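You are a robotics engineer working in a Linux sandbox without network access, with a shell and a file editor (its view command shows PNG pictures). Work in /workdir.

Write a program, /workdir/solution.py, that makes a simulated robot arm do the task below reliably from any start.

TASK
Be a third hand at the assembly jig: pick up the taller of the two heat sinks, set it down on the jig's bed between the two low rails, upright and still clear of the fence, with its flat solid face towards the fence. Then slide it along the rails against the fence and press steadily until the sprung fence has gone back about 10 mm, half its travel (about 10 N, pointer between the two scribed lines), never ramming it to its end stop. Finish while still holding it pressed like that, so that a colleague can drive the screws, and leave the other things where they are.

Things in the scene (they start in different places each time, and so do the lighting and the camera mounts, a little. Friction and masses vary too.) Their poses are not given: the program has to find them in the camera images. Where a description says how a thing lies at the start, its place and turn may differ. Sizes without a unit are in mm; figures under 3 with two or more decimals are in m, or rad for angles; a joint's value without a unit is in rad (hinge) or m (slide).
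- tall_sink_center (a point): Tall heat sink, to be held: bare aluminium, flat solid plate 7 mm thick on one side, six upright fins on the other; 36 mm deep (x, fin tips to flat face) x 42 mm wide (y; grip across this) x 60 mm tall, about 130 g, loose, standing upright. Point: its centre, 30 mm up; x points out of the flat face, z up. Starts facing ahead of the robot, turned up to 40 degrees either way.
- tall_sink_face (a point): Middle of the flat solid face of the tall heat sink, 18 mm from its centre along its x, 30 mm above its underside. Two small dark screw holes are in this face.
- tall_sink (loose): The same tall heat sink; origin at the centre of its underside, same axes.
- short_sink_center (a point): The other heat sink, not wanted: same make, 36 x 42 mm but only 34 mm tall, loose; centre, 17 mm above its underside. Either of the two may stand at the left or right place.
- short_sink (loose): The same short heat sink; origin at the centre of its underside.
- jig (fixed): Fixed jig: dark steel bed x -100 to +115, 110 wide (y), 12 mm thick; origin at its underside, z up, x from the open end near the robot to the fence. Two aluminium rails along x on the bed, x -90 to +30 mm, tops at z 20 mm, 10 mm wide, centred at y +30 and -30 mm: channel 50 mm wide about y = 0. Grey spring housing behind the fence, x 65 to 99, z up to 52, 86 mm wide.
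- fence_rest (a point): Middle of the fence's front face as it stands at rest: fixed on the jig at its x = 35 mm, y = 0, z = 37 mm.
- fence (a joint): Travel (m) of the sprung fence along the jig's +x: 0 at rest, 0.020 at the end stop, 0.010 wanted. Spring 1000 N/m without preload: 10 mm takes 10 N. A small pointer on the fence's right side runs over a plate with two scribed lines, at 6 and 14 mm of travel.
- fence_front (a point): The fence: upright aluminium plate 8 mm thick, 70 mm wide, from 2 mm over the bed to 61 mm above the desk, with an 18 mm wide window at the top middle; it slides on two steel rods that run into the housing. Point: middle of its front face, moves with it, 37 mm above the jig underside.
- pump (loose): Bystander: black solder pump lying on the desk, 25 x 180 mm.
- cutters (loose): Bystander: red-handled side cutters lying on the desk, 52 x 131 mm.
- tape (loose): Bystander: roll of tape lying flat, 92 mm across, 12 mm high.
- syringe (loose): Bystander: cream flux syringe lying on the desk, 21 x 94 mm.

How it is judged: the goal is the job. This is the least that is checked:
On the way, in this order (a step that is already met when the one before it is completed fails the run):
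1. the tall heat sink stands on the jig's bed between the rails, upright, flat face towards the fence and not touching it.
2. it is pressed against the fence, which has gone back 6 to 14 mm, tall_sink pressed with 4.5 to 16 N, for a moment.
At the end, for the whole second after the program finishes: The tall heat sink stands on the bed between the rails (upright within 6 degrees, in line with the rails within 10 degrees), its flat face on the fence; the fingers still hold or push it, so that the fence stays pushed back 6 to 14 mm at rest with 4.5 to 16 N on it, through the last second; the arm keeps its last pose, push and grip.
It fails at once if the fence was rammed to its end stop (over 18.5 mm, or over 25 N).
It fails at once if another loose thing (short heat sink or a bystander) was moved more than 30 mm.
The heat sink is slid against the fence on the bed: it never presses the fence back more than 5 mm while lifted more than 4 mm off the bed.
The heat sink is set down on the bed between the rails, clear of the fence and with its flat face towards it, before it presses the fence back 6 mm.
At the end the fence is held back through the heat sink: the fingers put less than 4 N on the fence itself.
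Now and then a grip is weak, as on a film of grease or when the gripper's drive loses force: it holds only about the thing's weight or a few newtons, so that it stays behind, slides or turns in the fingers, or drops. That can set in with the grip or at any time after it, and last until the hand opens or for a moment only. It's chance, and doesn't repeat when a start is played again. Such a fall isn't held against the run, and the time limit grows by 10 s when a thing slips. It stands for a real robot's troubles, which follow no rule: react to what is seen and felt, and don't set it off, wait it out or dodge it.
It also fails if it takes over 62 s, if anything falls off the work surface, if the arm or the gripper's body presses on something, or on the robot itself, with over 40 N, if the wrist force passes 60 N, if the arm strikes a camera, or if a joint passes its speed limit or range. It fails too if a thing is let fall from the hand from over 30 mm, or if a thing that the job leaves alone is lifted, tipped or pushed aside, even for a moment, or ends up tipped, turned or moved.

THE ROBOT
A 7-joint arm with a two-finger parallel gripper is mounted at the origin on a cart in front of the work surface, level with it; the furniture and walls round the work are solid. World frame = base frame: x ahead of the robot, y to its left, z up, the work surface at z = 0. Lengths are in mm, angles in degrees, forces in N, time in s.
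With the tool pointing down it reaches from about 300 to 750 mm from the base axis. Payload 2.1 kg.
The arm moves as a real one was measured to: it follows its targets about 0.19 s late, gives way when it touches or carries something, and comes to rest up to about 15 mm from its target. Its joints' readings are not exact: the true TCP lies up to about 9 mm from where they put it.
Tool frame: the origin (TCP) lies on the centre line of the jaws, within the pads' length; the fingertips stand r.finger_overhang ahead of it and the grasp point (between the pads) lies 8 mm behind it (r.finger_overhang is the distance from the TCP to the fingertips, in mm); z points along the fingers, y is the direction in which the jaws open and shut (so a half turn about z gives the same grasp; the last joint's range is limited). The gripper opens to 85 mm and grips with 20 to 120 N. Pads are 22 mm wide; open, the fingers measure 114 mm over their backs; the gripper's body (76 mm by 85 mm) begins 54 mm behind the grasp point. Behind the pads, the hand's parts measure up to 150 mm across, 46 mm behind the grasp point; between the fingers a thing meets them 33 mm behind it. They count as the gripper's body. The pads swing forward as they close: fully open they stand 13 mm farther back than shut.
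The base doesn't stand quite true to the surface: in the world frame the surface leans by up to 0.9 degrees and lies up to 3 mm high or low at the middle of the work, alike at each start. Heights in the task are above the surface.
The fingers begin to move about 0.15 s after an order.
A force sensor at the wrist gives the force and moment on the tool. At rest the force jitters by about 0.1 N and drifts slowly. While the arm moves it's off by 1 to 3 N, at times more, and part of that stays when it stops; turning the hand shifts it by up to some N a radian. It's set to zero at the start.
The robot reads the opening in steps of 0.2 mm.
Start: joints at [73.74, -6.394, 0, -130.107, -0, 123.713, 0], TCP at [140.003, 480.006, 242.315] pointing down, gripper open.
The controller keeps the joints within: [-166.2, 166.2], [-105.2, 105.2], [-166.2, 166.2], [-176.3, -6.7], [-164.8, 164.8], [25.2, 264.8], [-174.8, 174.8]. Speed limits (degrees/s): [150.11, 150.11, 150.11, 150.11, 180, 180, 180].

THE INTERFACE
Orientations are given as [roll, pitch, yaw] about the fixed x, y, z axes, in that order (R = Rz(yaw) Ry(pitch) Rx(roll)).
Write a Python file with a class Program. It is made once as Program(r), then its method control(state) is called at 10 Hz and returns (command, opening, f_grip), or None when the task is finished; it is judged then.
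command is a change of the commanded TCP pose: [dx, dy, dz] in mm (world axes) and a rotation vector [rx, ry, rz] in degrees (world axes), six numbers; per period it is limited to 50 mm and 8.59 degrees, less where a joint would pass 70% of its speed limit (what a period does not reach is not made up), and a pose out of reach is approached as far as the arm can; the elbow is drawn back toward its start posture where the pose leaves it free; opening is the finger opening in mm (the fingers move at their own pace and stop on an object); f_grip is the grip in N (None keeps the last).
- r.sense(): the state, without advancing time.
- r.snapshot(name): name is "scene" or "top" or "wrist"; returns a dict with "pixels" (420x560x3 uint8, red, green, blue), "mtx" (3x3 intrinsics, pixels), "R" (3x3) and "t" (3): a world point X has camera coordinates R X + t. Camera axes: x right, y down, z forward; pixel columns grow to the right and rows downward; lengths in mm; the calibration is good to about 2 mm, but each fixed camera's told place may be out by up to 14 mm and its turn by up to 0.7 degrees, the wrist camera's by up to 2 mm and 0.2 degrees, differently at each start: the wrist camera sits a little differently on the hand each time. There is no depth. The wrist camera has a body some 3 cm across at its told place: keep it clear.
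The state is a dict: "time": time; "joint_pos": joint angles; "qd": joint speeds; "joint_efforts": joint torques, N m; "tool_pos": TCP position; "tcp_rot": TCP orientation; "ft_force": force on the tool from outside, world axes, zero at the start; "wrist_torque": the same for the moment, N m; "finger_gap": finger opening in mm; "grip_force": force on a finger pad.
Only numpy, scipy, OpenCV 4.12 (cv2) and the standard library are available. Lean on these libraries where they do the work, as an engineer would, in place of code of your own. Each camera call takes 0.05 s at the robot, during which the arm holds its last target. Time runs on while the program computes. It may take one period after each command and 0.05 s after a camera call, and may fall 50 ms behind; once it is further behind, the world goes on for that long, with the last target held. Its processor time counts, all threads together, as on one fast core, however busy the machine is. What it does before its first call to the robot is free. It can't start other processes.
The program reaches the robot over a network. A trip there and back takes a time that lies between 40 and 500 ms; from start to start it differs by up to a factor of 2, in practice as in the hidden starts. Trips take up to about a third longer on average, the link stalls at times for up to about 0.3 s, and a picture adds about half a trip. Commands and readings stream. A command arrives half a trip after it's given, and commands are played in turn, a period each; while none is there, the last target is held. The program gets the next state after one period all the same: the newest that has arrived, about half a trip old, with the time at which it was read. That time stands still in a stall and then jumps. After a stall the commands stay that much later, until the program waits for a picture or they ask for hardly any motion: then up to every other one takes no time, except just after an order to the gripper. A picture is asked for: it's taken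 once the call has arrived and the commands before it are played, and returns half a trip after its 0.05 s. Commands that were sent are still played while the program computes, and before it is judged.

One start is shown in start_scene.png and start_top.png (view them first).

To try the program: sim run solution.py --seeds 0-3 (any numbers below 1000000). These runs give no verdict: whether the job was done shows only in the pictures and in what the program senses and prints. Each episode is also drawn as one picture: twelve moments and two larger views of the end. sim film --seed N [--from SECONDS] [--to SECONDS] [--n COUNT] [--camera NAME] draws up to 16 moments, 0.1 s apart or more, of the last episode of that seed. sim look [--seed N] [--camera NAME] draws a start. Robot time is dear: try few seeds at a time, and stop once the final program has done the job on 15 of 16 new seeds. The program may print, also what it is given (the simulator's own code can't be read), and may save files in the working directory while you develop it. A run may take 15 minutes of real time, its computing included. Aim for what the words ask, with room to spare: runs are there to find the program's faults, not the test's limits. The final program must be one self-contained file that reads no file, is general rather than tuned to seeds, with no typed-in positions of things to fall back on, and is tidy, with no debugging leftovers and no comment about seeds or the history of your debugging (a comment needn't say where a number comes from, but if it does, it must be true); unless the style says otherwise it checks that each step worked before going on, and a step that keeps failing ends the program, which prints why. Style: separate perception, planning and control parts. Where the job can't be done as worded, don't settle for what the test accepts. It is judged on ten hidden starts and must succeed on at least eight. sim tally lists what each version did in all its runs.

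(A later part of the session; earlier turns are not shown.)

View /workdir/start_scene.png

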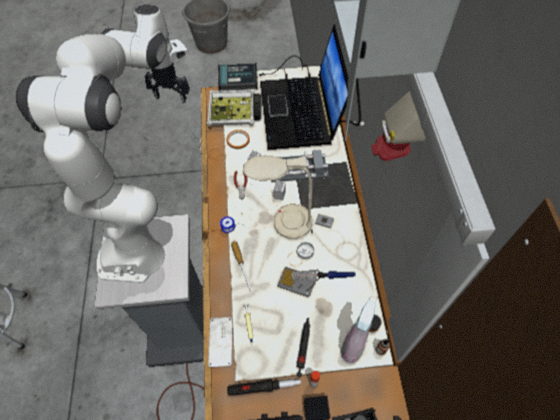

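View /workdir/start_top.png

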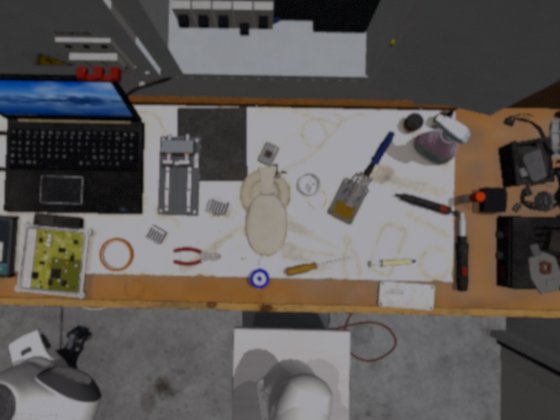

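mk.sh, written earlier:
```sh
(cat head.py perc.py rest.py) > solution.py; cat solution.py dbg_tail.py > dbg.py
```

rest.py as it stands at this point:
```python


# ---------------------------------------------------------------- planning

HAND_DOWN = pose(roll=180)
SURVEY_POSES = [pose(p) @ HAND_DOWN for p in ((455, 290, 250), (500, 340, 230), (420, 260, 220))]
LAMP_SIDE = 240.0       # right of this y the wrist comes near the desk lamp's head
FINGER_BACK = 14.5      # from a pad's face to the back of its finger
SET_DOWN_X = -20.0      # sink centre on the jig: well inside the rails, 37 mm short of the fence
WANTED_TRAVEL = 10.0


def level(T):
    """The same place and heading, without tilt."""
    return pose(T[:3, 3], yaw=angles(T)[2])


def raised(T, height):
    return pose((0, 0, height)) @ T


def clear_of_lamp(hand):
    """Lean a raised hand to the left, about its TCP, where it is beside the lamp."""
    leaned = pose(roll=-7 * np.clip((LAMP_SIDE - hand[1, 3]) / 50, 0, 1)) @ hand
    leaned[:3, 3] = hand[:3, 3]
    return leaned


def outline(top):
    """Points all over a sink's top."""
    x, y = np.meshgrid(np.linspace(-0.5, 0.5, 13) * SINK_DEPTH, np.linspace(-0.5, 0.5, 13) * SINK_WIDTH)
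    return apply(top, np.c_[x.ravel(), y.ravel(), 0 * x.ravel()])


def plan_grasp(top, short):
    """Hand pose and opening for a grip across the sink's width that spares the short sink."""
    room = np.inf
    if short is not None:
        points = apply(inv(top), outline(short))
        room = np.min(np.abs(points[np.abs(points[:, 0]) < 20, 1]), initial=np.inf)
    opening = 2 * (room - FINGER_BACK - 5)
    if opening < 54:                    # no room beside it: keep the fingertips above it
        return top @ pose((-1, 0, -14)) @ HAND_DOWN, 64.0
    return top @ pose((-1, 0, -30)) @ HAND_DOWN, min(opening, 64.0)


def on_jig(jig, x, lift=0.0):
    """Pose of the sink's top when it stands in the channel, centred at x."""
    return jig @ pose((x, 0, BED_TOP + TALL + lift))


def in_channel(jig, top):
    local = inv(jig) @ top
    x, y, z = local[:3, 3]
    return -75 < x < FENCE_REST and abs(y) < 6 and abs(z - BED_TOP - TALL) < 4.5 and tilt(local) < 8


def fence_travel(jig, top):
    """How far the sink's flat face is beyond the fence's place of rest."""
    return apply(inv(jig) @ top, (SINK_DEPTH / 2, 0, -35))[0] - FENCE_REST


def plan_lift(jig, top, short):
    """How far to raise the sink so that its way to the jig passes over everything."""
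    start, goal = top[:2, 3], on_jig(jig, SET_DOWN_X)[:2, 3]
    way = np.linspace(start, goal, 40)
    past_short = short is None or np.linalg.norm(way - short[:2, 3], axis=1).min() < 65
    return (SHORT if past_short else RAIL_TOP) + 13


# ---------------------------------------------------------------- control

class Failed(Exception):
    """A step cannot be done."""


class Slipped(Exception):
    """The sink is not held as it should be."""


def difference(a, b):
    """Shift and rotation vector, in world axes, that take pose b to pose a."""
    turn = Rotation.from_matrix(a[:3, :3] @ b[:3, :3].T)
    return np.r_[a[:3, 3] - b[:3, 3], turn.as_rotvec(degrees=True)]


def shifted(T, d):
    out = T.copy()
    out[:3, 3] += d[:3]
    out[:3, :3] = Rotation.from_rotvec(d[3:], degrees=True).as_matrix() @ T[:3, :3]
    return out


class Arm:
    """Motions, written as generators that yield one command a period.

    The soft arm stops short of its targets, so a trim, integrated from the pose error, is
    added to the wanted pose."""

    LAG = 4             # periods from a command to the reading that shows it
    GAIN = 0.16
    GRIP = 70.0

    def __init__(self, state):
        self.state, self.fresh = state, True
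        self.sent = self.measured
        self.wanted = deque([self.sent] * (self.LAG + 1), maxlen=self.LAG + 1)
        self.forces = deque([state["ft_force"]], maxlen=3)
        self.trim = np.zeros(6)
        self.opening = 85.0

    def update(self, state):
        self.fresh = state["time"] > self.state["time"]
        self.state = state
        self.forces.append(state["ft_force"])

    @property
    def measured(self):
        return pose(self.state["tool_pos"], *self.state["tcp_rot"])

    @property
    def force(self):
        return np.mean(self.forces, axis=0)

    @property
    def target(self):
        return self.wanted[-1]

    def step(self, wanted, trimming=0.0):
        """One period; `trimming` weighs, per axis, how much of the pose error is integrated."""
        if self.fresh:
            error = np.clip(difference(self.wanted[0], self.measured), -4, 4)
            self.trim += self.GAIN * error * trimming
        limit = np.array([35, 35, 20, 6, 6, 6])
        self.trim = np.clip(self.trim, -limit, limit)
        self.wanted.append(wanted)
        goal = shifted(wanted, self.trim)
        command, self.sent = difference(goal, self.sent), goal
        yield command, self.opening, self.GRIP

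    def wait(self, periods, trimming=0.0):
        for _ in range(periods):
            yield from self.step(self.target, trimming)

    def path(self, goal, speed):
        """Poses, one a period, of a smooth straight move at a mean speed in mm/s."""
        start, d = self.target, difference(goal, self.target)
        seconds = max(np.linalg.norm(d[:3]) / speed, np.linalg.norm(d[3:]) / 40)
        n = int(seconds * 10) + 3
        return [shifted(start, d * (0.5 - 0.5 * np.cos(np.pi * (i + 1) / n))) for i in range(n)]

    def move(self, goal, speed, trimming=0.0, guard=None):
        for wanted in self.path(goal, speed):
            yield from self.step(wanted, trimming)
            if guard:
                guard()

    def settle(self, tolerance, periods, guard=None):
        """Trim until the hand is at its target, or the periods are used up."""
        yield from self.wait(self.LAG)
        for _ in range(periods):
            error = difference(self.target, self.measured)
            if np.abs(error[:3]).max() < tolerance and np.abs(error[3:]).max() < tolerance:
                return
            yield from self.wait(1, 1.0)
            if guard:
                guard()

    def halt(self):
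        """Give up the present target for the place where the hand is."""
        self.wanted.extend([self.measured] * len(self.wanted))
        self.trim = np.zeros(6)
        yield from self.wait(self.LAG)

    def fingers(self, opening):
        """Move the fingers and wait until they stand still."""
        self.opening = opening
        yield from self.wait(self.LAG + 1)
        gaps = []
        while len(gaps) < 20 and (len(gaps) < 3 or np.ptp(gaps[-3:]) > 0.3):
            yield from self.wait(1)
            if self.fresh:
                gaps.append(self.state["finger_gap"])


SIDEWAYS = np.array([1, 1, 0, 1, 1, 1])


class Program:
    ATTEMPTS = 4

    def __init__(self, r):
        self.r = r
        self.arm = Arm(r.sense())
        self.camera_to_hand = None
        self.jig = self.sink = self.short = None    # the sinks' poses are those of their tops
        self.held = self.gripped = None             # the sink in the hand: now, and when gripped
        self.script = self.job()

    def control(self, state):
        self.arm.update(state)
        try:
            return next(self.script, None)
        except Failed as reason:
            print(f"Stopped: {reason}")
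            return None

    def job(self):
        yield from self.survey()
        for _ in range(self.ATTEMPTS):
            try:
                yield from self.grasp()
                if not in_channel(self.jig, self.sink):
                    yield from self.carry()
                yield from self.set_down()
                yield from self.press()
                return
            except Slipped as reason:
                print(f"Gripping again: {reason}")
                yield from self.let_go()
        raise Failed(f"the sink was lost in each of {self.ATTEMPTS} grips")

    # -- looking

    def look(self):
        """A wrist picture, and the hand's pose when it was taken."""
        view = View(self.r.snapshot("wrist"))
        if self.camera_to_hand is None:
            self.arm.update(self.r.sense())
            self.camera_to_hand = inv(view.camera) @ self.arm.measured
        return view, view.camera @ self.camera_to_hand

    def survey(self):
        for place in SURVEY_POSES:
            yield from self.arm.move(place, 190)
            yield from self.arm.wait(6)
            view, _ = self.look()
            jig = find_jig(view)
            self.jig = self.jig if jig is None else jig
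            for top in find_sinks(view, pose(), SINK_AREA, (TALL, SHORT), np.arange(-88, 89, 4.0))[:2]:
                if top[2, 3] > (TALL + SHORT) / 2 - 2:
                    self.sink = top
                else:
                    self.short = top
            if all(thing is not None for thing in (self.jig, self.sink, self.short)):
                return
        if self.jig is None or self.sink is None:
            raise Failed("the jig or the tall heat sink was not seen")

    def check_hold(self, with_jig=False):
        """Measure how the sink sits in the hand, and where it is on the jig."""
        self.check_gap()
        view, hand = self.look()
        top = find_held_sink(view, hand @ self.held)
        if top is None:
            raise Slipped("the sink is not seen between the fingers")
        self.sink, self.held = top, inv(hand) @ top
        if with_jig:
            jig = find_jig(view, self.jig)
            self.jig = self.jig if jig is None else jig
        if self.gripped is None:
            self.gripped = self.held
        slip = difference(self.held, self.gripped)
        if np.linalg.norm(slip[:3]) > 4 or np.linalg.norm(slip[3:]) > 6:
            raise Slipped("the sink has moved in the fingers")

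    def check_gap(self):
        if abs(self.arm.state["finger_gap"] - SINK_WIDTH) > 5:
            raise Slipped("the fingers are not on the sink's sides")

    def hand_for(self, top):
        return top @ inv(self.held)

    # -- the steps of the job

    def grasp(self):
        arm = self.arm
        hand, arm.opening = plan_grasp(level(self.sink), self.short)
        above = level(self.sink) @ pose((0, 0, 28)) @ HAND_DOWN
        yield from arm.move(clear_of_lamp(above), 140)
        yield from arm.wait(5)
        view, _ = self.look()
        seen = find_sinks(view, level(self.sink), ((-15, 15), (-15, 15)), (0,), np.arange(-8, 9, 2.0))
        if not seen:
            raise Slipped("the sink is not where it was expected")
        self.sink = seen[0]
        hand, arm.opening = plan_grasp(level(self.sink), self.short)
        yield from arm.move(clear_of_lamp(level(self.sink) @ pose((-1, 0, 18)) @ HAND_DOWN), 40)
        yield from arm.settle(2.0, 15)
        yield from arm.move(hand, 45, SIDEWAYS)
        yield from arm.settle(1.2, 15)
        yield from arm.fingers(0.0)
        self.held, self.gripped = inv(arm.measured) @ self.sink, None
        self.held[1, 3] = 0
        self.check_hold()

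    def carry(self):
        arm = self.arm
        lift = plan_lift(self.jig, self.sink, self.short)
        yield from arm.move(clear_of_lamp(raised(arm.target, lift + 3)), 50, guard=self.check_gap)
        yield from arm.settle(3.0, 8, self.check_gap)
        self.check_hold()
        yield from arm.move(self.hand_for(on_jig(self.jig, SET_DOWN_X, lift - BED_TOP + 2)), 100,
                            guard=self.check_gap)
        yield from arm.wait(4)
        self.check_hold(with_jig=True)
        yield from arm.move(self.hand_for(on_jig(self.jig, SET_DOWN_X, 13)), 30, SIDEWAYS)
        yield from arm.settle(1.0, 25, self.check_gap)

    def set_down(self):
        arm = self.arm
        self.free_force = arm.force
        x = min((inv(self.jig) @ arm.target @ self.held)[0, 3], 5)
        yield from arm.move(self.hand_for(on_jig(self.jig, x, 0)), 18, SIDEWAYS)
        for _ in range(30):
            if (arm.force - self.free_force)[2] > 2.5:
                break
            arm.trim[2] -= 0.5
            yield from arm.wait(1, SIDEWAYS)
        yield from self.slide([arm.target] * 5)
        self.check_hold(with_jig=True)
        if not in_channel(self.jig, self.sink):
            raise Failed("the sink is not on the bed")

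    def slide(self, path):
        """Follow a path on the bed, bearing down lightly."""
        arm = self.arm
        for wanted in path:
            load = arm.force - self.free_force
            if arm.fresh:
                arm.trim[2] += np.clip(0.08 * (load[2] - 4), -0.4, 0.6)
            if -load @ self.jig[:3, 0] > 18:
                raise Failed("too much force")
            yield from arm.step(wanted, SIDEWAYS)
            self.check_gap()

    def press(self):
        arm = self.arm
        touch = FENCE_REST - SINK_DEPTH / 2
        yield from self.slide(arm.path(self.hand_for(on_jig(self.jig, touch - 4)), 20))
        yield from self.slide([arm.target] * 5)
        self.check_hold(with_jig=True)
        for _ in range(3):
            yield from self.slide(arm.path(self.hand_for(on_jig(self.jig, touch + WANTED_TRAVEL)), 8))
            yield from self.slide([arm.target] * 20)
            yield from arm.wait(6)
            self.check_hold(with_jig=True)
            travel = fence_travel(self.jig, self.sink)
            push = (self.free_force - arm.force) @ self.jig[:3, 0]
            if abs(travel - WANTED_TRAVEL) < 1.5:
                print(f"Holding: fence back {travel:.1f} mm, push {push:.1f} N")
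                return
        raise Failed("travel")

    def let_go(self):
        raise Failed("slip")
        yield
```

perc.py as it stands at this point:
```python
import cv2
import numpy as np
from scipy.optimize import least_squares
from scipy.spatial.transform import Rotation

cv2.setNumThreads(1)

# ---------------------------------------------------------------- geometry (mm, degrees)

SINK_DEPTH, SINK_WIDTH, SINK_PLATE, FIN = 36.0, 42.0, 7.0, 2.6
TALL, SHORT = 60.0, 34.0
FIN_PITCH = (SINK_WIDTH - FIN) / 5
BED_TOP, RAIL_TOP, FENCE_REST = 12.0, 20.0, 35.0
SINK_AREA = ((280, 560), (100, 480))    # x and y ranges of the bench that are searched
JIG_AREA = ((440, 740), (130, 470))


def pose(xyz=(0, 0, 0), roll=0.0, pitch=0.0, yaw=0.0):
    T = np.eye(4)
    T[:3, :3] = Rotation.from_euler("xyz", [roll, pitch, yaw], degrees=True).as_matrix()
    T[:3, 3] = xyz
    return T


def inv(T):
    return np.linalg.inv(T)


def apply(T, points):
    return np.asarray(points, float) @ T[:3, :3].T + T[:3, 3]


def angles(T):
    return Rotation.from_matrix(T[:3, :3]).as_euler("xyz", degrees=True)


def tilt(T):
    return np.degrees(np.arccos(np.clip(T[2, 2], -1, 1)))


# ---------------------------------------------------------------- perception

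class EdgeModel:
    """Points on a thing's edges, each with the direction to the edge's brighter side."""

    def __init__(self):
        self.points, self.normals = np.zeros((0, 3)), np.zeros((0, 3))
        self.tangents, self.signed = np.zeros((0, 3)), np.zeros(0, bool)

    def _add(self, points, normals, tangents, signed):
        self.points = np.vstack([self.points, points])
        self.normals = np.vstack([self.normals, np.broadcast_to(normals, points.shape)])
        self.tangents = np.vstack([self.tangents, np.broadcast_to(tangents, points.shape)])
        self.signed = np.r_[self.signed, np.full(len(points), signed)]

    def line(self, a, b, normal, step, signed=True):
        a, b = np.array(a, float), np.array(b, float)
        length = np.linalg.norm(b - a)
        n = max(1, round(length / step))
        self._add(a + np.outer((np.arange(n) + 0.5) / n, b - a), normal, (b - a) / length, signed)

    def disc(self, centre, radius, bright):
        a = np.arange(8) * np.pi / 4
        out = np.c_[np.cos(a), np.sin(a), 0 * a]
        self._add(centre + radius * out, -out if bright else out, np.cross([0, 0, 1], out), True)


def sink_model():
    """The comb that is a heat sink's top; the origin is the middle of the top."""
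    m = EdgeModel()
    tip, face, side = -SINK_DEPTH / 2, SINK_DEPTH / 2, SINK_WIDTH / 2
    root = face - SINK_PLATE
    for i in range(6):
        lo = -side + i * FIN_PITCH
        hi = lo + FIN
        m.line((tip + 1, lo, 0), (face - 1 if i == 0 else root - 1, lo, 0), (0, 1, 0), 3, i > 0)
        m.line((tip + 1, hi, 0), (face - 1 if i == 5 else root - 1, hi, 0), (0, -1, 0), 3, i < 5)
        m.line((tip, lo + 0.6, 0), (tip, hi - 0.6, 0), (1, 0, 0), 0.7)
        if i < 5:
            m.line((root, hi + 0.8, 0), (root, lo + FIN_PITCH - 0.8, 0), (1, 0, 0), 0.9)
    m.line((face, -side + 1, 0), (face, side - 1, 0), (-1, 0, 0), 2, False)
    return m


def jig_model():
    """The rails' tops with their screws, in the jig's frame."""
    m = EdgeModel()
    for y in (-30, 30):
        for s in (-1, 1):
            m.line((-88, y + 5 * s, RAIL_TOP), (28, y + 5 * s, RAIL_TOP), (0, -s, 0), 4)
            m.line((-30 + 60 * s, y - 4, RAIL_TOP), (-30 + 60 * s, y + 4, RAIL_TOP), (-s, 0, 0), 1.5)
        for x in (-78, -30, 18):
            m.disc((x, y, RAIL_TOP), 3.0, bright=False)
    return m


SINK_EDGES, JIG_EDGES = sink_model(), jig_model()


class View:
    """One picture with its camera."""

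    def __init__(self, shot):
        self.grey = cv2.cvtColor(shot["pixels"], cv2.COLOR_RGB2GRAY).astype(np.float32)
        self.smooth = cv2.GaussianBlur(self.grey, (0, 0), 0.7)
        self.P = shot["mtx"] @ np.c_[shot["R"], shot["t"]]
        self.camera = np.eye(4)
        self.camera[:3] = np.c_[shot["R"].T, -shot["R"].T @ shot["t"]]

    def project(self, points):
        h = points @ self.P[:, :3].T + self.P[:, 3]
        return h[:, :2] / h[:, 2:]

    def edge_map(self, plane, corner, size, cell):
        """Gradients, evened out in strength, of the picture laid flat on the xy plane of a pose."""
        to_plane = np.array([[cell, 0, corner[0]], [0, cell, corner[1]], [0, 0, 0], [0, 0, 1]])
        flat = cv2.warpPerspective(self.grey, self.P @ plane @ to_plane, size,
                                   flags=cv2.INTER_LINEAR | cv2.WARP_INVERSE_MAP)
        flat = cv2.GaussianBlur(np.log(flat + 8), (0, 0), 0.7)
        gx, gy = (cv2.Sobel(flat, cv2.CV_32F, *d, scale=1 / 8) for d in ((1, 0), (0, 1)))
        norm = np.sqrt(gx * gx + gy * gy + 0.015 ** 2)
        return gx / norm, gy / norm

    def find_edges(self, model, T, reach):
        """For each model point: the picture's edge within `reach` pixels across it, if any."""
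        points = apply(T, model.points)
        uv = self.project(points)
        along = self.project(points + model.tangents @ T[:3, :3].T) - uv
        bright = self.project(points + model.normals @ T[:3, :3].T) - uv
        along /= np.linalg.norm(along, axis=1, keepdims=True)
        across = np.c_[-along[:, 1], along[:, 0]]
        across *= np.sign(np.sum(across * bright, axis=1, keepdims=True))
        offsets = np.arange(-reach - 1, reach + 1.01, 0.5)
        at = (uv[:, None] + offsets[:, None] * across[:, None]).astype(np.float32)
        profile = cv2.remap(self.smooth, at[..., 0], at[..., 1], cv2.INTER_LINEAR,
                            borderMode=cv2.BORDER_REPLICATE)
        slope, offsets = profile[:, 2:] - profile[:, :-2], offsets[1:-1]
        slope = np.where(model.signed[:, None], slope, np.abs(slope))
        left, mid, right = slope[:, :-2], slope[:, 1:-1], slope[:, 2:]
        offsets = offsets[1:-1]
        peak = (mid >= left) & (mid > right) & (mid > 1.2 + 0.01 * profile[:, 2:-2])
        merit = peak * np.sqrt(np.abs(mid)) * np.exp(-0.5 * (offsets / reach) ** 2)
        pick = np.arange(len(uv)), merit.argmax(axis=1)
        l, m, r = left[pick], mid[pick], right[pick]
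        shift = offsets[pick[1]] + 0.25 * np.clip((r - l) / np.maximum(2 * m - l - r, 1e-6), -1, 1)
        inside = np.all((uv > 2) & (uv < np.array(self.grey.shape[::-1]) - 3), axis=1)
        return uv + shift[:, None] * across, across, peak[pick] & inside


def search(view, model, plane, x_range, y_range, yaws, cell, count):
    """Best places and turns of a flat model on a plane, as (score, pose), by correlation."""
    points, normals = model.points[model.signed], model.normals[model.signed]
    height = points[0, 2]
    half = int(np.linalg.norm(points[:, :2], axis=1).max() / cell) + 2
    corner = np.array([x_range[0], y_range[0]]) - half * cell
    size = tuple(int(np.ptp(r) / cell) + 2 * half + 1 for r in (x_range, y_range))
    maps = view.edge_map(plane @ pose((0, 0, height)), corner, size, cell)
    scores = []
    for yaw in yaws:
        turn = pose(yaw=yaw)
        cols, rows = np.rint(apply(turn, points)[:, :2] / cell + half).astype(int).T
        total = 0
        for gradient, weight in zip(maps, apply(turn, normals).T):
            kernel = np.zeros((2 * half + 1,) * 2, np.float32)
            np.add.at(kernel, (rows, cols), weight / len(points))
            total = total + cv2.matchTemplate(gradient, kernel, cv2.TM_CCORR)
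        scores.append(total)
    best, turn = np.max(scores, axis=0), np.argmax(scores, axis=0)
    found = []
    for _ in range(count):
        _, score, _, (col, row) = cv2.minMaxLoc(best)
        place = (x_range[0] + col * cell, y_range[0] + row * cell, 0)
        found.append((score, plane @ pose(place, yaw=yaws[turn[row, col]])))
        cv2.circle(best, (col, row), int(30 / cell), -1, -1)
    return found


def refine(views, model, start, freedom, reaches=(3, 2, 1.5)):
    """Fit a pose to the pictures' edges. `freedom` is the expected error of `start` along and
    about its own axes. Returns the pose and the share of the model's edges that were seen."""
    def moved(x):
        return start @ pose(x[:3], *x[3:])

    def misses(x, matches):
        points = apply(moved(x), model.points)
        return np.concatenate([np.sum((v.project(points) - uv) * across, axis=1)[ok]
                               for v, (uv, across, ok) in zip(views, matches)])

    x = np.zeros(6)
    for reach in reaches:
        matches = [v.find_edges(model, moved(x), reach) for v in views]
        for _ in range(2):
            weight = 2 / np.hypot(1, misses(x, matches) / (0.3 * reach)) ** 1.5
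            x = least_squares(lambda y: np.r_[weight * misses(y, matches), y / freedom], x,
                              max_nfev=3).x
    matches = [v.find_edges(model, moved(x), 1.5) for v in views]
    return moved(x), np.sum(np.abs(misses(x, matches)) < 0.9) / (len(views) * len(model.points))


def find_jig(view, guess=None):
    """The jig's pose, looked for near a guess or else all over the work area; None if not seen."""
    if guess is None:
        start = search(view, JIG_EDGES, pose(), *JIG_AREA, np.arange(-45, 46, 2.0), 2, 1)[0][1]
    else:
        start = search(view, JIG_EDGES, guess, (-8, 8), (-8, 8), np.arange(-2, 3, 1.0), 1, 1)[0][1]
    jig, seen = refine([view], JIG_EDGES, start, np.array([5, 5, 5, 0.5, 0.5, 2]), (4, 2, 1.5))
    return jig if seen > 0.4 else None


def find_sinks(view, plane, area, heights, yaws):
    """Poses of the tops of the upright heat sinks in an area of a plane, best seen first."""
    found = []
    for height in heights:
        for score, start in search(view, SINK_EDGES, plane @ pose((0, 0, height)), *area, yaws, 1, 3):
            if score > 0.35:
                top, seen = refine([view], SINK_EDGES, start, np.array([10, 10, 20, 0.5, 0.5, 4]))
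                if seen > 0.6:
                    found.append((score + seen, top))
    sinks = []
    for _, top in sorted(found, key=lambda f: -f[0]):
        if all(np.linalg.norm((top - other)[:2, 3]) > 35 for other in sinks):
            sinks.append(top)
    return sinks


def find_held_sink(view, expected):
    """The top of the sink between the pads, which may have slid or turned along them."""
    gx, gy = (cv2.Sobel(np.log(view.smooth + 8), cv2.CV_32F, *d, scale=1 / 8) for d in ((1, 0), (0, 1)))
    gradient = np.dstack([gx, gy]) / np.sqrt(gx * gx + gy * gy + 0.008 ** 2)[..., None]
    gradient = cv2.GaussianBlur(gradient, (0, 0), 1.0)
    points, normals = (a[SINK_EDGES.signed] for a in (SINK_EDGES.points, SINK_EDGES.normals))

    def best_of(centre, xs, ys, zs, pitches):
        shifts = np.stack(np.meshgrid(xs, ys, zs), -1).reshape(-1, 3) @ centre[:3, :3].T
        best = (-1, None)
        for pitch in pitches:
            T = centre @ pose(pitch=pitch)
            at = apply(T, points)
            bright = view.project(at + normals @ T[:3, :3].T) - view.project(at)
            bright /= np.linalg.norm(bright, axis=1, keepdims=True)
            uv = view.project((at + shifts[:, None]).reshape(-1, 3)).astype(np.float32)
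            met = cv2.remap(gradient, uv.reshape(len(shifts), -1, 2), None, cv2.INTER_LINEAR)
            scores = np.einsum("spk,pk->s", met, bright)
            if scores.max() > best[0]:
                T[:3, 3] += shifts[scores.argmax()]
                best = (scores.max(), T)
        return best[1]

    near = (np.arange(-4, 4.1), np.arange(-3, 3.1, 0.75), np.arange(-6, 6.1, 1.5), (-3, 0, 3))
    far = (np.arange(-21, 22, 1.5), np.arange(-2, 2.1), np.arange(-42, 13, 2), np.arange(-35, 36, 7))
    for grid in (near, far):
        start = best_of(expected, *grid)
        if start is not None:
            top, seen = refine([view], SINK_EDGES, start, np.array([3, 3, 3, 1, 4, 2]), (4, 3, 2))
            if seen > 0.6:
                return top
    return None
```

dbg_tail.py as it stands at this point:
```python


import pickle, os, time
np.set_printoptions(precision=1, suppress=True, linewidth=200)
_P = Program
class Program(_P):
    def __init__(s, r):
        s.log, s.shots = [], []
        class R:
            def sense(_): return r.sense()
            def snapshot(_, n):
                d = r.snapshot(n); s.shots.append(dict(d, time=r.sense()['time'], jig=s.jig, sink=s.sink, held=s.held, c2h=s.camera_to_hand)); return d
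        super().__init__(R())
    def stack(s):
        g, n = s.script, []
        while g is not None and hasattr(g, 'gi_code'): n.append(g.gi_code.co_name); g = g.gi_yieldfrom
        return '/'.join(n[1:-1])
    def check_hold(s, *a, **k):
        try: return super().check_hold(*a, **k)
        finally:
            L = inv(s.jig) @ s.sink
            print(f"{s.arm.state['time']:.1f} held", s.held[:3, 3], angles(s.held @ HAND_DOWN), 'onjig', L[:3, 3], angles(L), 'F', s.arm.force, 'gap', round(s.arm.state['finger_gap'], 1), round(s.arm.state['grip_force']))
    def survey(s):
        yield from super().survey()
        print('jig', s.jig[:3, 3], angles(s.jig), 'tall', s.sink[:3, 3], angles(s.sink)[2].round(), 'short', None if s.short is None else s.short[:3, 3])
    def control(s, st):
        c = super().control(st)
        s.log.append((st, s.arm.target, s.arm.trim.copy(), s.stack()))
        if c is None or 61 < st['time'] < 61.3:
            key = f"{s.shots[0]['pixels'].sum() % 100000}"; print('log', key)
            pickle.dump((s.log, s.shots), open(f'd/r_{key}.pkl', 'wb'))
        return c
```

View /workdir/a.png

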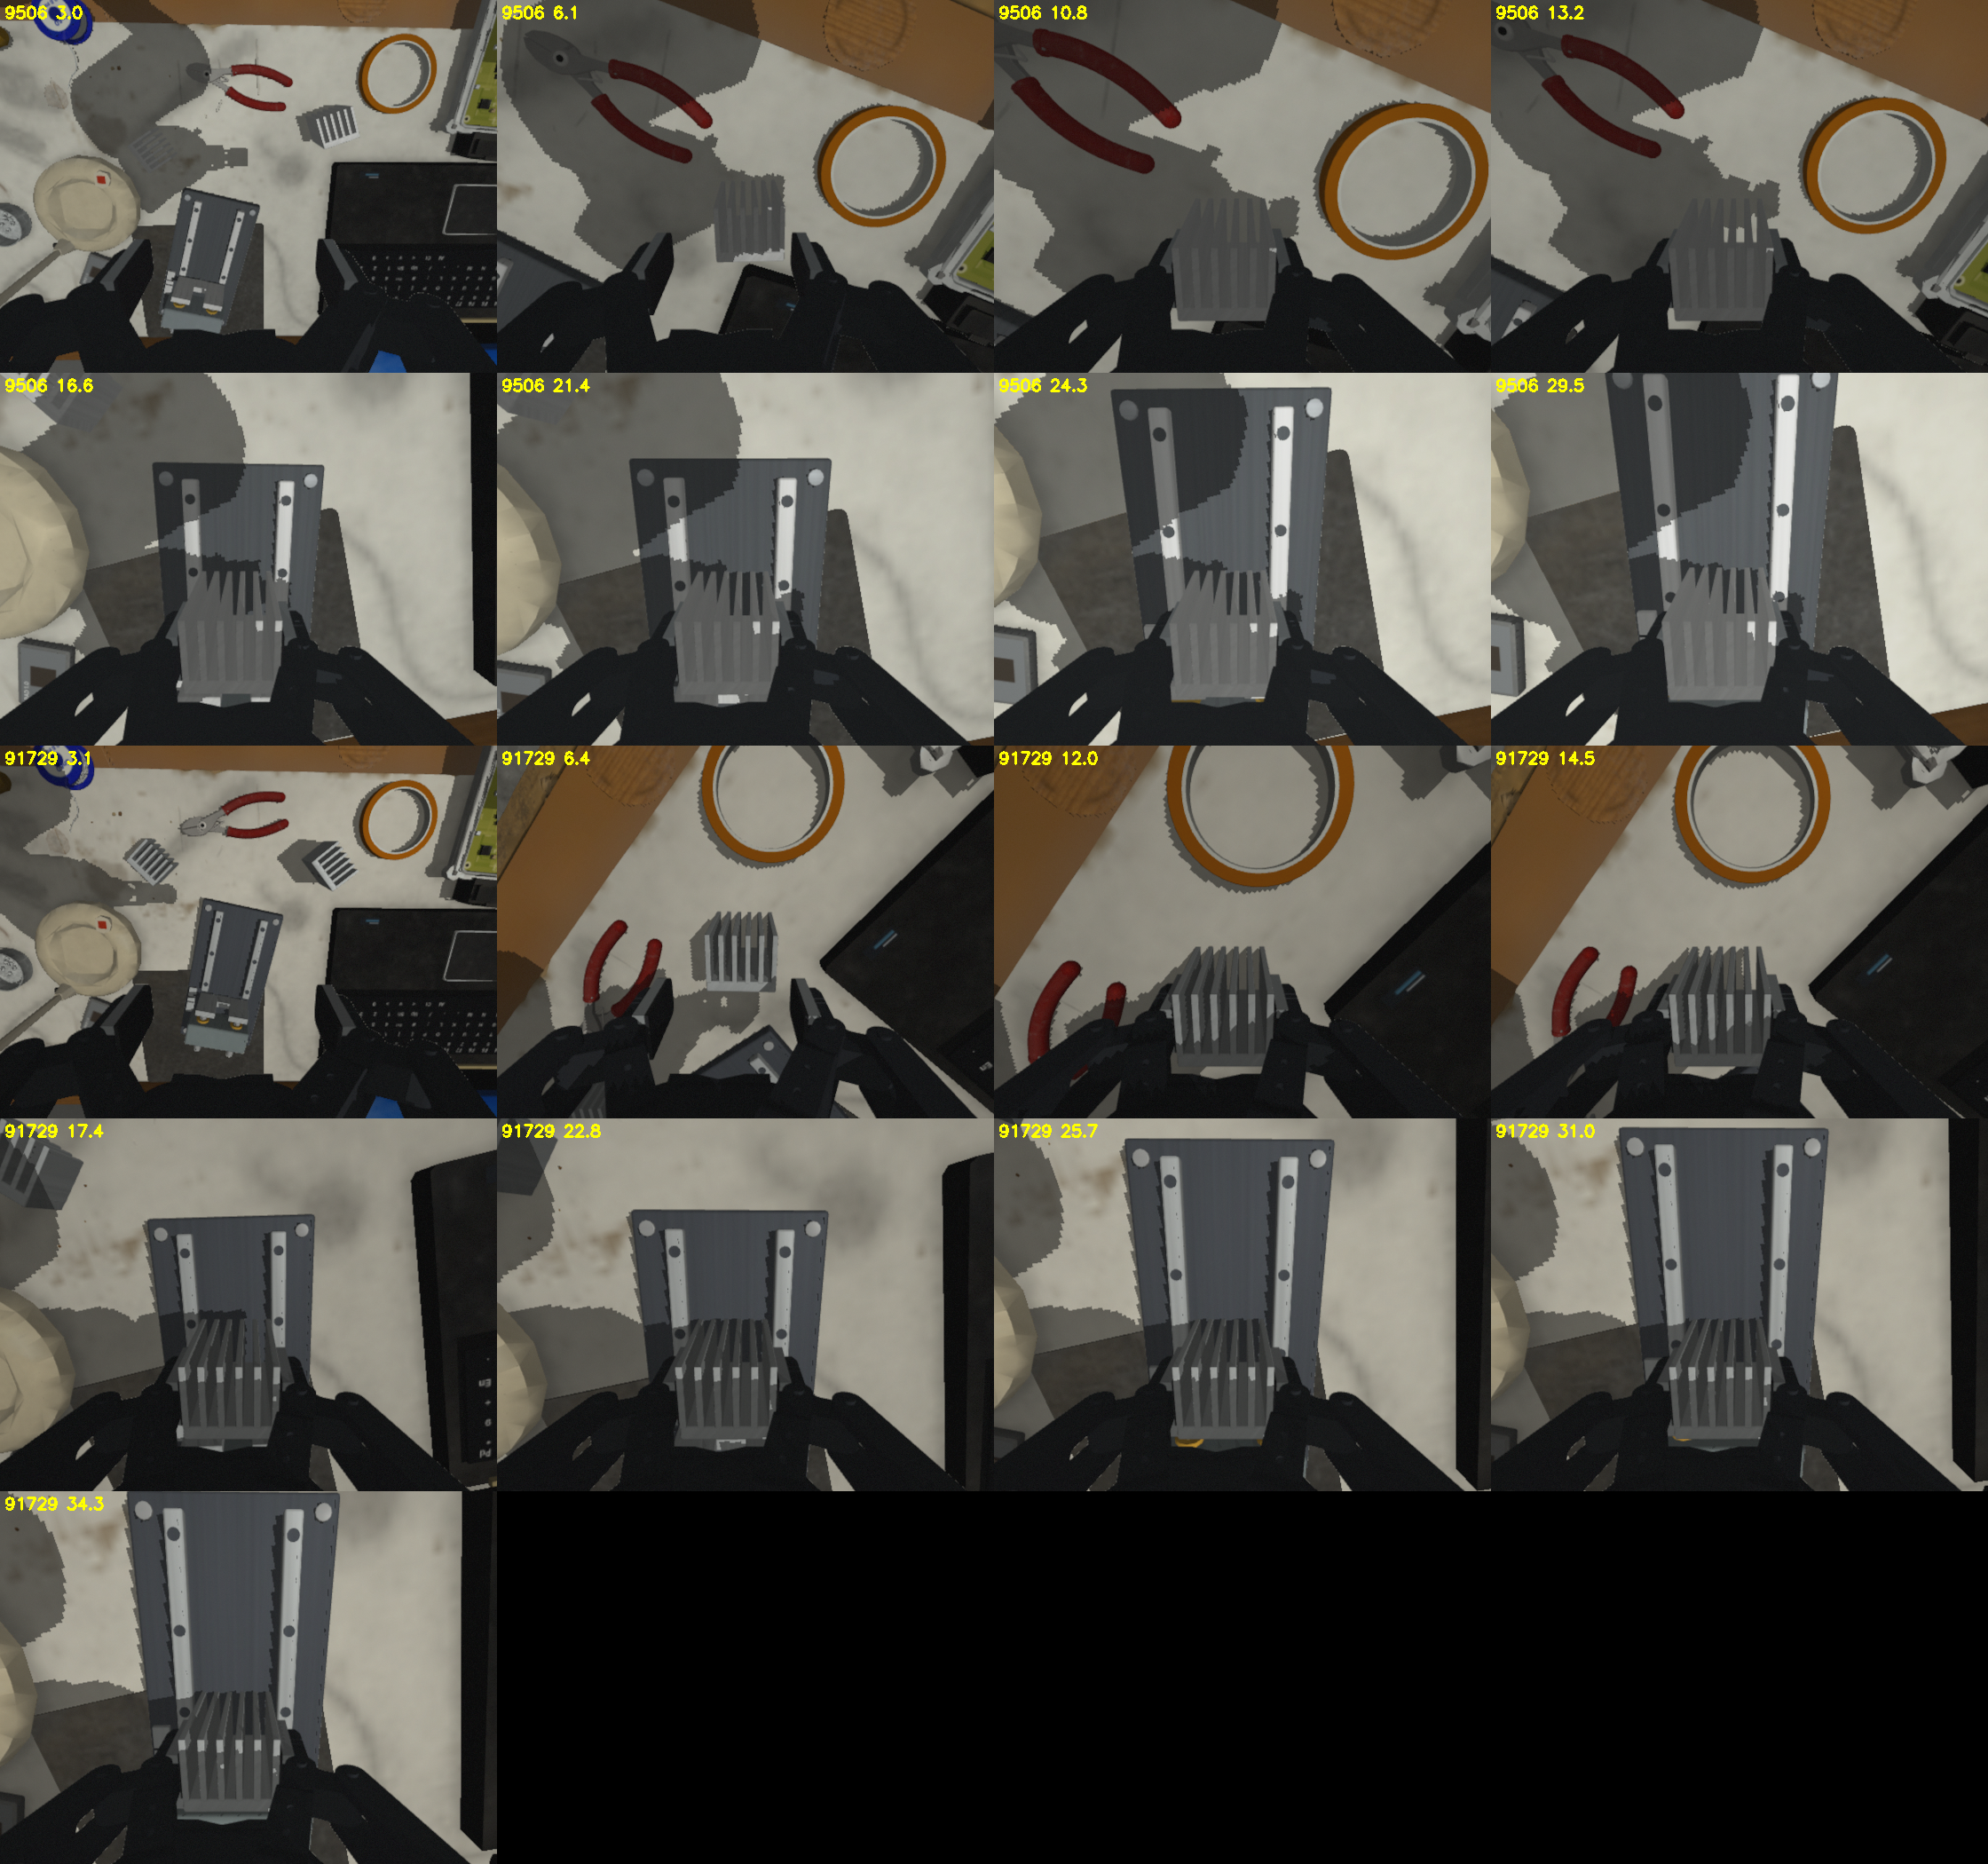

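```bash
cd /workdir; python3 - <<'E'
s=open('rest.py').read()
a=s.index("def plan_lift"); b=s.index("# ---------------------------------------------------------------- control")
s=s[:a]+'''def carrying_height(jig, top, goal, short):
    """Height of the sink's top at which its way to a goal passes over everything."""
    way = np.linspace(top[:2, 3], goal[:2, 3], 40)
    past_short = short is None or np.linalg.norm(way - short[:2, 3], axis=1).min() < 68
    return jig[2, 3] + (SHORT if past_short else RAIL_TOP) + 12 + TALL


def plan_rest(jig, top, stood):
    """Where to put down a sink that needs a new grip: in the channel, or back where it stood."""
    x = np.clip((inv(jig) @ top)[0, 3], -60, TOUCH_X - 2)
    return min((on_jig(jig, x), stood), key=lambda place: distance(place, top))


'''+s[b:]
s=s.replace('''WANTED_TRAVEL = 10.0
''','''TOUCH_X = FENCE_REST - SINK_DEPTH / 2
WANTED_TRAVEL = 10.0
''')
s=s.replace('''def raised(T, height):
    return pose((0, 0, height)) @ T
''','''def at_height(T, z):
    return pose((0, 0, z - T[2, 3])) @ T


def distance(a, b):
    """Distance of two poses across the bench."""
    return np.linalg.norm((a - b)[:2, 3])
''')
s=s.replace('''def on_jig(jig, x, lift=0.0):
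    """Pose of the sink's top when it stands in the channel, centred at x."""
    return jig @ pose((x, 0, BED_TOP + TALL + lift))''','''def on_jig(jig, x):
    """Pose of the sink's top when it stands in the channel, centred at x."""
    return jig @ pose((x, 0, BED_TOP + TALL))''')
s=s.replace('''class Slipped(Exception):
    """The sink is not held as it should be."""''','''class Mishap(Exception):
    """Something went wrong that a new grip may put right."""''')
s=s.replace('''    def halt(self):
        """Give up the present target for the place where the hand is."""
        self.wanted.extend([self.measured] * len(self.wanted))
        self.trim = np.zeros(6)
        yield from self.wait(self.LAG)
''','''    def relax(self):
        """Make the place where the hand is its target."""
        self.wanted.extend([self.measured] * len(self.wanted))
        self.trim = np.zeros(6)
''')
s=s.replace("limit = np.array([35, 35, 20, 6, 6, 6])","limit = np.array([45, 45, 20, 8, 8, 6])")
s=s.replace("    GRIP = 70.0\n","    GRIP = 70.0\n    STICTION = 6.0      # how far the hand trails a target that rises\n    GIVE = 1.4          # mm per N\n")
a=s.index("SIDEWAYS = ")
s=s[:a]+'''SIDEWAYS = np.array([1, 1, 0, 1, 1, 1])     # trimming that leaves the height alone
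SINK_WEIGHT = 1.3
BEARING = 3.5           # N between the sink and the bed while it slides


class Program:
    ATTEMPTS = 5

    def __init__(self, r):
        self.r = r
        self.arm = Arm(r.sense())
        self.camera_to_hand = None
        self.jig = self.sink = self.short = None    # the sinks' poses are those of their tops
        self.stood = None                           # the sink's pose before it was gripped
        self.held = self.gripped = None             # its pose in the hand: now, and when gripped
        self.hanging = None                         # wrist force while it hangs free
        self.script = self.job()

    def control(self, state):
        self.arm.update(state)
        try:
            return next(self.script, None)
        except Failed as reason:
            print(f"Stopped: {reason}")
            return None

    def job(self):
        yield from self.survey()
        for _ in range(self.ATTEMPTS):
            try:
                yield from self.grasp()
                if not in_channel(self.jig, self.sink):
                    yield from self.bring_to(on_jig(self.jig, SET_DOWN_X), self.check_hold)
                yield from self.set_down()
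                yield from self.press()
                return
            except Mishap as reason:
                print(f"Gripping again: {reason}")
                yield from self.let_go()
        raise Failed(f"none of {self.ATTEMPTS} grips got the job done")

    # -- looking and feeling

    def look(self):
        """A wrist picture, and the hand's pose when it was taken."""
        view = View(self.r.snapshot("wrist"))
        if self.camera_to_hand is None:
            self.arm.update(self.r.sense())
            self.camera_to_hand = inv(view.camera) @ self.arm.measured
        return view, view.camera @ self.camera_to_hand

    def survey(self):
        """Find the jig and both sinks, from further places if one view is not enough."""
        for place in SURVEY_POSES:
            yield from self.arm.move(place, 190)
            yield from self.arm.wait(7)
            view, _ = self.look()
            jig = find_jig(view)
            self.jig = self.jig if jig is None else jig
            tops = find_sinks(view, pose(), SINK_AREA, (TALL, SHORT), np.arange(-88, 89, 4.0))[:2]
            tops.sort(key=lambda top: top[2, 3])
            if len(tops) == 2 and tops[1][2, 3] - tops[0][2, 3] > 10:
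                self.short, self.sink = tops
            elif tops and tops[-1][2, 3] > MID_HEIGHT:
                self.sink = tops[-1]
            elif tops:
                self.short = tops[0]
            if all(thing is not None for thing in (self.jig, self.sink, self.short)):
                return
        if self.jig is None or self.sink is None:
            raise Failed("the jig or the tall heat sink was not seen")

    def find_again(self):
        """Look for the tall sink after it was lost."""
        x, y = self.sink[:2, 3]
        yield from self.arm.move(clear_of_lamp(at_height(self.arm.target, 115)), 80)
        for place in [pose((x + 10, max(y, LAMP_SIDE + 30), 190)) @ HAND_DOWN] + SURVEY_POSES[:2]:
            yield from self.arm.move(place, 140)
            yield from self.arm.wait(5)
            view, _ = self.look()
            area = ((x - 130, x + 110), (y - 120, y + 120))
            for top in find_sinks(view, pose(), area, (TALL + 5,), np.arange(-135, 180, 5.0), lean=4):
                if top[2, 3] > MID_HEIGHT and (self.short is None or distance(top, self.short) > 25):
                    self.sink = top
                    return
        raise Failed("the tall heat sink was lost and is not seen standing upright")

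    def measure_hold(self):
        """Update the sink's pose in the hand, and the jig's if it is below. True if seen."""
        view, hand = self.look()
        top = find_held_sink(view, hand @ self.held)
        if top is not None:
            self.held = inv(hand) @ top
        self.sink = hand @ self.held
        if distance(self.sink, self.jig) < 70:
            jig = find_jig(view, self.jig)
            self.jig = self.jig if jig is None else jig
        return top is not None

    def check_hold(self):
        self.check_grip()
        if self.measure_hold() and self.gripped is None:
            self.gripped = self.held
        if self.gripped is not None:
            slip = difference(self.held, self.gripped)
            if np.linalg.norm(slip[:3]) > 3.5 or np.linalg.norm(slip[3:]) > 6:
                raise Mishap("the sink has moved in the fingers")

    def between_pads(self):
        return self.held is not None and abs(self.arm.state["finger_gap"] - SINK_WIDTH) < 4

    def check_gap(self):
        if not self.between_pads():
            raise Mishap("the fingers are not on the sink's sides")

    def check_grip(self):
        self.check_gap()
        if self.arm.state["grip_force"] < 0.5 * Arm.GRIP:
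            raise Mishap("the grip is weak")

    def check_way(self):
        self.check_gap()
        if np.linalg.norm(self.load()) > 6:
            raise Mishap("the sink met something on its way")

    def load(self):
        """The force of the surroundings on the held sink."""
        return self.arm.force - self.hanging

    def hand_for(self, top):
        return top @ inv(self.held)

    # -- the steps of the job

    def grasp(self):
        arm = self.arm
        _, arm.opening = plan_grasp(level(self.sink), self.short)
        above = clear_of_lamp(level(self.sink) @ pose((0, 0, 28)) @ HAND_DOWN)
        arm.trim[:] = 0
        yield from arm.move(above, 140)
        yield from arm.wait(5)
        view, _ = self.look()
        seen = find_sinks(view, level(self.sink), ((-20, 20), (-20, 20)), (0,),
                          np.arange(-12, 13, 3.0), lean=2)
        if not seen or seen[0][2, 3] < MID_HEIGHT:
            raise Mishap("the tall sink is not where it was expected")
        self.sink = self.stood = level(seen[0])
        if self.short is not None and distance(self.short, self.sink) < 100:
            beside = find_sinks(view, level(self.short), ((-10, 10), (-10, 10)), (0,), np.arange(-3, 4, 3.0))
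            self.short = beside[0] if beside else self.short
        hand, arm.opening = plan_grasp(self.sink, self.short)
        yield from arm.move(clear_of_lamp(at_height(hand, self.sink[2, 3] + 16)), 40)
        yield from arm.settle(2.5, 15)
        empty = arm.force

        def check_free():
            if np.linalg.norm(arm.force - empty) > 7:
                raise Mishap("the fingers met something on their way down")

        yield from arm.move(hand, 45, SIDEWAYS, check_free)
        yield from arm.settle(1.8, 15, check_free)
        self.hanging = arm.force - (0, 0, SINK_WEIGHT)
        yield from arm.fingers(0.0)
        self.held, self.gripped = inv(arm.measured) @ self.sink, None
        self.held[1, 3] = 0
        self.check_hold()

    def bring_to(self, place, inspect):
        """Lift the sink, carry it level and line it up just above a place."""
        arm = self.arm
        on_bed = distance(place, self.jig) < 70
        if distance(place, self.sink) > 25:
            height = carrying_height(self.jig, self.sink, place, self.short)
            arm.relax()
            arm.trim[2] = arm.STICTION
            for _ in range(3):
                up = self.hand_for(at_height(level(self.sink), height + 2))
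                yield from arm.move(clear_of_lamp(up), 50, guard=self.check_gap)
                yield from arm.wait(5)
                inspect()
                if self.sink[2, 3] > height - 3:
                    break
                arm.trim[2] += 4
            yield from arm.move(clear_of_lamp(self.hand_for(at_height(place, height))), 100,
                                guard=self.check_way)
            yield from arm.wait(5)
            x = (inv(self.jig) @ place)[0, 3]
            inspect()
            place = on_jig(self.jig, x) if on_bed else place
            arm.trim[2] = 0
        height = min(place[2, 3] + RAIL_TOP - BED_TOP + 5, self.sink[2, 3])
        yield from arm.move(self.hand_for(at_height(place, height)), 30, guard=self.check_gap)
        yield from arm.settle(1.5, 25, self.check_gap)
        self.sink = arm.measured @ self.held
        if self.sink[2, 3] > place[2, 3] + 6:
            self.hanging = arm.force
        yield from arm.move(self.hand_for(place), 18, SIDEWAYS, self.check_gap)

    def bear_down(self):
        """Lower the sink until it is felt to stand."""
        arm = self.arm
        for _ in range(30):
            self.check_gap()
            if self.load()[2] > 0.7 * BEARING or difference(arm.measured, arm.target)[2] < -6:
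                return
            arm.trim[2] -= 0.7
            yield from arm.wait(1, SIDEWAYS)

    def set_down(self):
        yield from self.bear_down()
        yield from self.arm.wait(4)
        self.check_hold()
        if not in_channel(self.jig, self.sink) or self.load()[2] < 1:
            raise Mishap("the sink does not stand on the bed between the rails")

    def slide(self, x, speed, dwell):
        """Slide the sink along the channel to x, bearing down lightly, and dwell there until
        it has arrived. The arm's give under the fence's spring is allowed for."""
        arm, along = self.arm, self.jig[:3, 0]
        goal = self.hand_for(on_jig(self.jig, x))
        path = arm.path(goal, speed)
        for i, wanted in enumerate(path + [goal] * dwell):
            self.check_grip()
            error = difference(goal, arm.measured)
            if -self.load() @ along > 17:
                raise Mishap("the push is too hard")
            if error[2] > 4.5:
                raise Mishap("the fingers slide down the sink")
            if i >= len(path) + arm.LAG and abs(error[:3] @ along) < 1.0:
                return
            if arm.fresh:
                arm.trim[2] += np.clip(0.1 * (self.load()[2] - BEARING), -0.4, 0.6)
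            before, after = (max(0, fence_travel(self.jig, T @ self.held)) for T in (arm.target, wanted))
            arm.trim[:3] += arm.GIVE * (after - before) * along
            yield from arm.step(wanted, SIDEWAYS)

    def press(self):
        if fence_travel(self.jig, self.sink) < -10:
            yield from self.slide(TOUCH_X - 5, 20, 4)
            self.check_hold()
        for _ in range(4):
            yield from self.slide(TOUCH_X + WANTED_TRAVEL, 8, 25)
            yield from self.arm.wait(8)
            self.check_hold()
            travel, push = fence_travel(self.jig, self.sink), -self.load() @ self.jig[:3, 0]
            if not in_channel(self.jig, self.sink) or abs(push - travel) > 5.5:
                raise Mishap(f"the sink does not bear on the fence ({travel:.1f} mm, {push:.1f} N)")
            if abs(travel - WANTED_TRAVEL) < 1.5:
                print(f"Holding: fence back {travel:.1f} mm, push {push:.1f} N")
                return
        raise Failed(f"the fence stays at {travel:.1f} mm")

    def let_go(self):
        """Put the sink down if it is still in the hand, open, rise and find where it stands."""
        arm, standing = self.arm, False
        arm.relax()
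        yield from arm.wait(arm.LAG + 1)
        try:
            if self.between_pads():
                yield from self.put_down()
                standing = True
        except Mishap as reason:
            print(f"While putting the sink down: {reason}")
        if not standing:
            self.sink = arm.measured @ HAND_DOWN
        arm.relax()
        yield from arm.fingers(plan_grasp(level(self.sink), self.short)[1])
        self.held = None
        if standing:
            yield from arm.move(clear_of_lamp(at_height(arm.target, self.sink[2, 3] + 28)), 70)
        else:
            yield from self.find_again()

    def put_down(self):
        arm = self.arm
        self.measure_hold()
        place = plan_rest(self.jig, self.sink, self.stood)
        if in_channel(self.jig, self.sink):
            back = max(0, fence_travel(self.jig, self.sink) + 5)
            yield from arm.move(pose(-back * self.jig[:3, 0]) @ arm.target, 20)
        elif self.sink[2, 3] > place[2, 3] + 3 or tilt(self.sink) > 5 or distance(self.sink, place) > 10:
            yield from self.bring_to(place, self.measure_hold)
            yield from self.bear_down()
        self.sink = arm.measured @ self.held
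'''
open('rest.py','w').write(s)
s=open('perc.py').read()
s=s.replace("TALL, SHORT = 60.0, 34.0\n","TALL, SHORT = 60.0, 34.0\nMID_HEIGHT = (TALL + SHORT) / 2\n")
s=s.replace("heights, yaws):","heights, yaws, lean=0.5):").replace("np.array([10, 10, 20, 0.5, 0.5, 4])","np.array([10, 10, 20, lean, lean, 4])")
open('perc.py','w').write(s)
s=open('dbg_tail.py').read()
s=s.replace("def check_hold(s, *a, **k):\n        try: return super().check_hold(*a, **k)","def measure_hold(s):\n        ok = None\n        try:\n            ok = super().measure_hold(); return ok").replace('held", s.held','held", ok, s.held')
open('dbg_tail.py','w').write(s)
E
sh mk.sh; sim run dbg.py --seeds 0,1,16,23
```

```text
seed 0: ran (31.21 s, 1.31 s of it while the program computed)
  peaks (forces smoothed over 0.04 s; joint_speed as a share of its limit): {'wrist_N': 10.83, 'joint_speed': 0.13}
  printed:
    jig [614.3 234.1   2.7] [ -0.4  -0.7 -13.8] tall [415.1 395.9  51.7] 20.0 short [449.6 171.6  34.1]
    10.8 held True [ -0.9   0.6 -30.4] [-0.4  0.7 -0.1] onjig [-234.7  111.4   58.7] [ 0.3 -0.4 34.7] F [ 0.7 -0.6  0.3] gap 41.4 72
    12.5 held True [ -0.8   0.6 -30.4] [-0.5  0.6 -0. ] onjig [-233.1  112.9   94.9] [ 0.3 -0.5 34.6] F [ 0.6 -0.1 -0.9] gap 41.4 72
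    16.0 held True [ -0.9   0.6 -30.4] [-0.8  0.8 -0. ] onjig [-17.2  -2.5  97.5] [-0.1 -0.9  0.7] F [ 0.8 -0.8 -1. ] gap 41.4 71
    21.5 held True [ -0.9   0.6 -30.4] [-0.6  0.6 -0.1] onjig [-18.2  -0.3  71.6] [ 0.5  0.4 -0.1] F [ 0.  -1.1  3.4] gap 41.4 72
    24.0 held True [ -0.8   0.6 -30.4] [-0.8  0.5 -0. ] onjig [16.2  1.9 71.9] [ 0.2 -0.  -0.9] F [ 0.1 -0.5  3.4] gap 41.4 72
    29.5 held True [ -0.9   0.6 -30.3] [-0.9  0.5  0.1] onjig [26.5 -0.1 72. ] [-0.1  0.3  0.1] F [-9.3 -0.5  4.2] gap 41.4 72
    Holding: fence back 9.3 mm, push 9.7 N
    log 20178
seed 1: ran (46.79 s, 1.86 s of it while the program computed)
  peaks (forces smoothed over 0.04 s; joint_speed as a share of its limit): {'wrist_N': 10.93, 'joint_speed': 0.22}
  printed:
    jig [598.8 284.    1.6] [-0.5 -0.4 12.8] tall [437.4 268.5  59.5] -28.0 short [372.5 146.1  36.2]
    12.9 held True [ -0.1   2.8 -29.5] [-0.1  1.   0.1] onjig [-166.8   22.9   58.5] [  0.4  -0.3 -41.1] F [-1.   0.2  0.1] gap 41.6 50
    14.8 held True [ -0.1   2.8 -29.5] [-0.1  0.9  0. ] onjig [-165.3   22.2   92.5] [  0.4   0.  -41.3] F [-0.8  0.3 -1.1] gap 41.6 39
    17.3 held True [ -0.2   2.7 -29.4] [0.  0.7 0.1] onjig [-19.9  -2.3  97.3] [ 0.4 -0.5 -1.4] F [-0.4  0.1 -1.4] gap 41.6 39
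    22.7 held True [ -0.2   2.7 -29.6] [-0.   0.4  0.1] onjig [-18.8  -0.4  72.3] [-0.2  0.1  0.1] F [-1.3 -0.4  3. ] gap 41.6 39
    25.4 held True [ -0.3   2.7 -30.3] [-0.  -0.1  0. ] onjig [12.3  1.6 72.5] [-0.1  0.7  0.2] F [-1.1  0.   3. ] gap 41.6 39
    29.0 held True [ -6.1   2.7 -32.7] [-0.1  0.8  0.1] onjig [22.8 -0.6 72.2] [-0.1  0.5 -0.1] F [-6.2 -1.6  3.2] gap 41.6 39
    Gripping again: the sink has moved in the fingers
    29.9 held True [ -6.2   2.7 -33.2] [-0.1  1.   0.1] onjig [22.2 -0.7 72. ] [-0.1  0.4 -0.1] F [-4.7 -1.1  3.6] gap 41.6 39
    39.9 held True [ -1.5   2.6 -30.8] [-0.7  0.5 -0. ] onjig [18.4 -3.1 72.1] [-0.2  0.  -0.1] F [-1.3 -0.3  0.7] gap 41.4 73
    40.8 held True [ -1.6   2.6 -30.8] [-0.7  0.5 -0. ] onjig [18.4 -2.8 72.2] [-0.6  0.1 -0.1] F [-1.5 -0.4  1.6] gap 41.4 73
    45.0 held True [ -1.6   2.6 -30.8] [-0.8  0.5  0.1] onjig [27.3  0.1 72.1] [-0.   0.9 -0.1] F [-10.   -4.4   3.9] gap 41.4 73
    Holding: fence back 9.7 mm, push 9.9 N
    log 68560
seed 16: ran (29.2 s, 1.31 s of it while the program computed)
  peaks (forces smoothed over 0.04 s; joint_speed as a share of its limit): {'wrist_N': 11.37, 'joint_speed': 0.18}
  printed:
    jig [569.7 282.7   1.1] [-0.2 -0.3 -4.4] tall [409.8 234.6  58.3] 8.0 short [430.5 165.6  36.2]
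    10.1 held True [  1.4   1.6 -29.4] [-0.9  0.5  0.3] onjig [-159.5  -60.    59.1] [-0.2 -0.3 11.9] F [-0.4  0.3  0.6] gap 41.4 72
    12.1 held True [  1.4   1.6 -29.4] [-0.8  0.4  0.3] onjig [-158.4  -58.9   92.4] [ 0.1 -0.2 11.9] F [-0.4  0.3 -1. ] gap 41.4 72
    14.7 held True [  1.4   1.6 -29.4] [-0.6  0.3  0.4] onjig [-18.2  -2.2  96.3] [ 0.5 -0.3  0.3] F [-0.5  0.5 -1.3] gap 41.4 72
    20.1 held True [  1.4   1.6 -29.4] [-0.6  0.2  0.4] onjig [-18.3   0.4  71.7] [-0.   0.4 -0. ] F [-1.1  0.2  2.9] gap 41.4 72
    22.7 held True [  1.4   1.6 -29.4] [-0.6  0.5  0.3] onjig [13.6  2.4 72.4] [-0.  -0.7  0. ] F [-1.3  0.4  2.8] gap 41.4 72
    27.3 held True [  1.3   1.6 -29.4] [-0.7  0.3  0.4] onjig [27.1  0.1 72.1] [0.2 0.8 0. ] F [-10.6  -1.2   5. ] gap 41.4 72
    Holding: fence back 9.6 mm, push 9.8 N
    log 72001
seed 23: ran (32.82 s, 1.25 s of it while the program computed)
  peaks (forces smoothed over 0.04 s; joint_speed as a share of its limit): {'wrist_N': 11.24, 'joint_speed': 0.17}
  printed:
    jig [612.4 222.4   3.2] [ -0.3  -0.7 -11.2] tall [422.1 232.2  60.8] -25.0 short [429.5 153.1  39.1]
    11.9 held True [ -0.6   1.2 -29.4] [-0.8  0.8  0.3] onjig [-193.   -26.5   59.5] [ -0.1   0.  -14.3] F [-0.8 -1.  -0.3] gap 41.4 72
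    13.9 held True [ -0.5   1.2 -29.3] [-0.8  0.8  0.3] onjig [-192.   -25.6   93.2] [ -0.1   0.2 -14.3] F [-0.5 -1.  -1.5] gap 41.4 72
    16.7 held True [ -0.6   1.2 -29.3] [-0.9  1.   0.2] onjig [-18.4   1.4  95.4] [-1.1 -0.2 -1.2] F [-0.2 -0.9 -1.6] gap 41.4 72
    23.7 held True [ -0.6   1.2 -29.3] [-0.5  0.6  0.1] onjig [-17.9   0.5  72.3] [ 0.9  0.1 -0.1] F [-1.2 -1.2  2.6] gap 41.4 72
    26.4 held True [ -0.6   1.2 -29.3] [-0.3  0.9  0.1] onjig [12.4  2.2 71.6] [ 1.1 -0.2 -0.3] F [-1.4 -0.8  2.5] gap 41.4 72
    31.0 held True [ -0.6   1.2 -29.3] [-0.6  0.9  0.2] onjig [26.9 -0.4 71.7] [-0.5  0.8  0.3] F [-10.8  -0.4   4.4] gap 41.4 72
    Holding: fence back 9.4 mm, push 10.1 N
    log 39510
seed 0 drawn, picture: /workdir/pics/film_10_0.png
seed 1 drawn, picture: /workdir/pics/film_10_1.png
seed 16 drawn, picture: /workdir/pics/film_10_16.png
seed 23 drawn, picture: /workdir/pics/film_10_23.png
4 run
```

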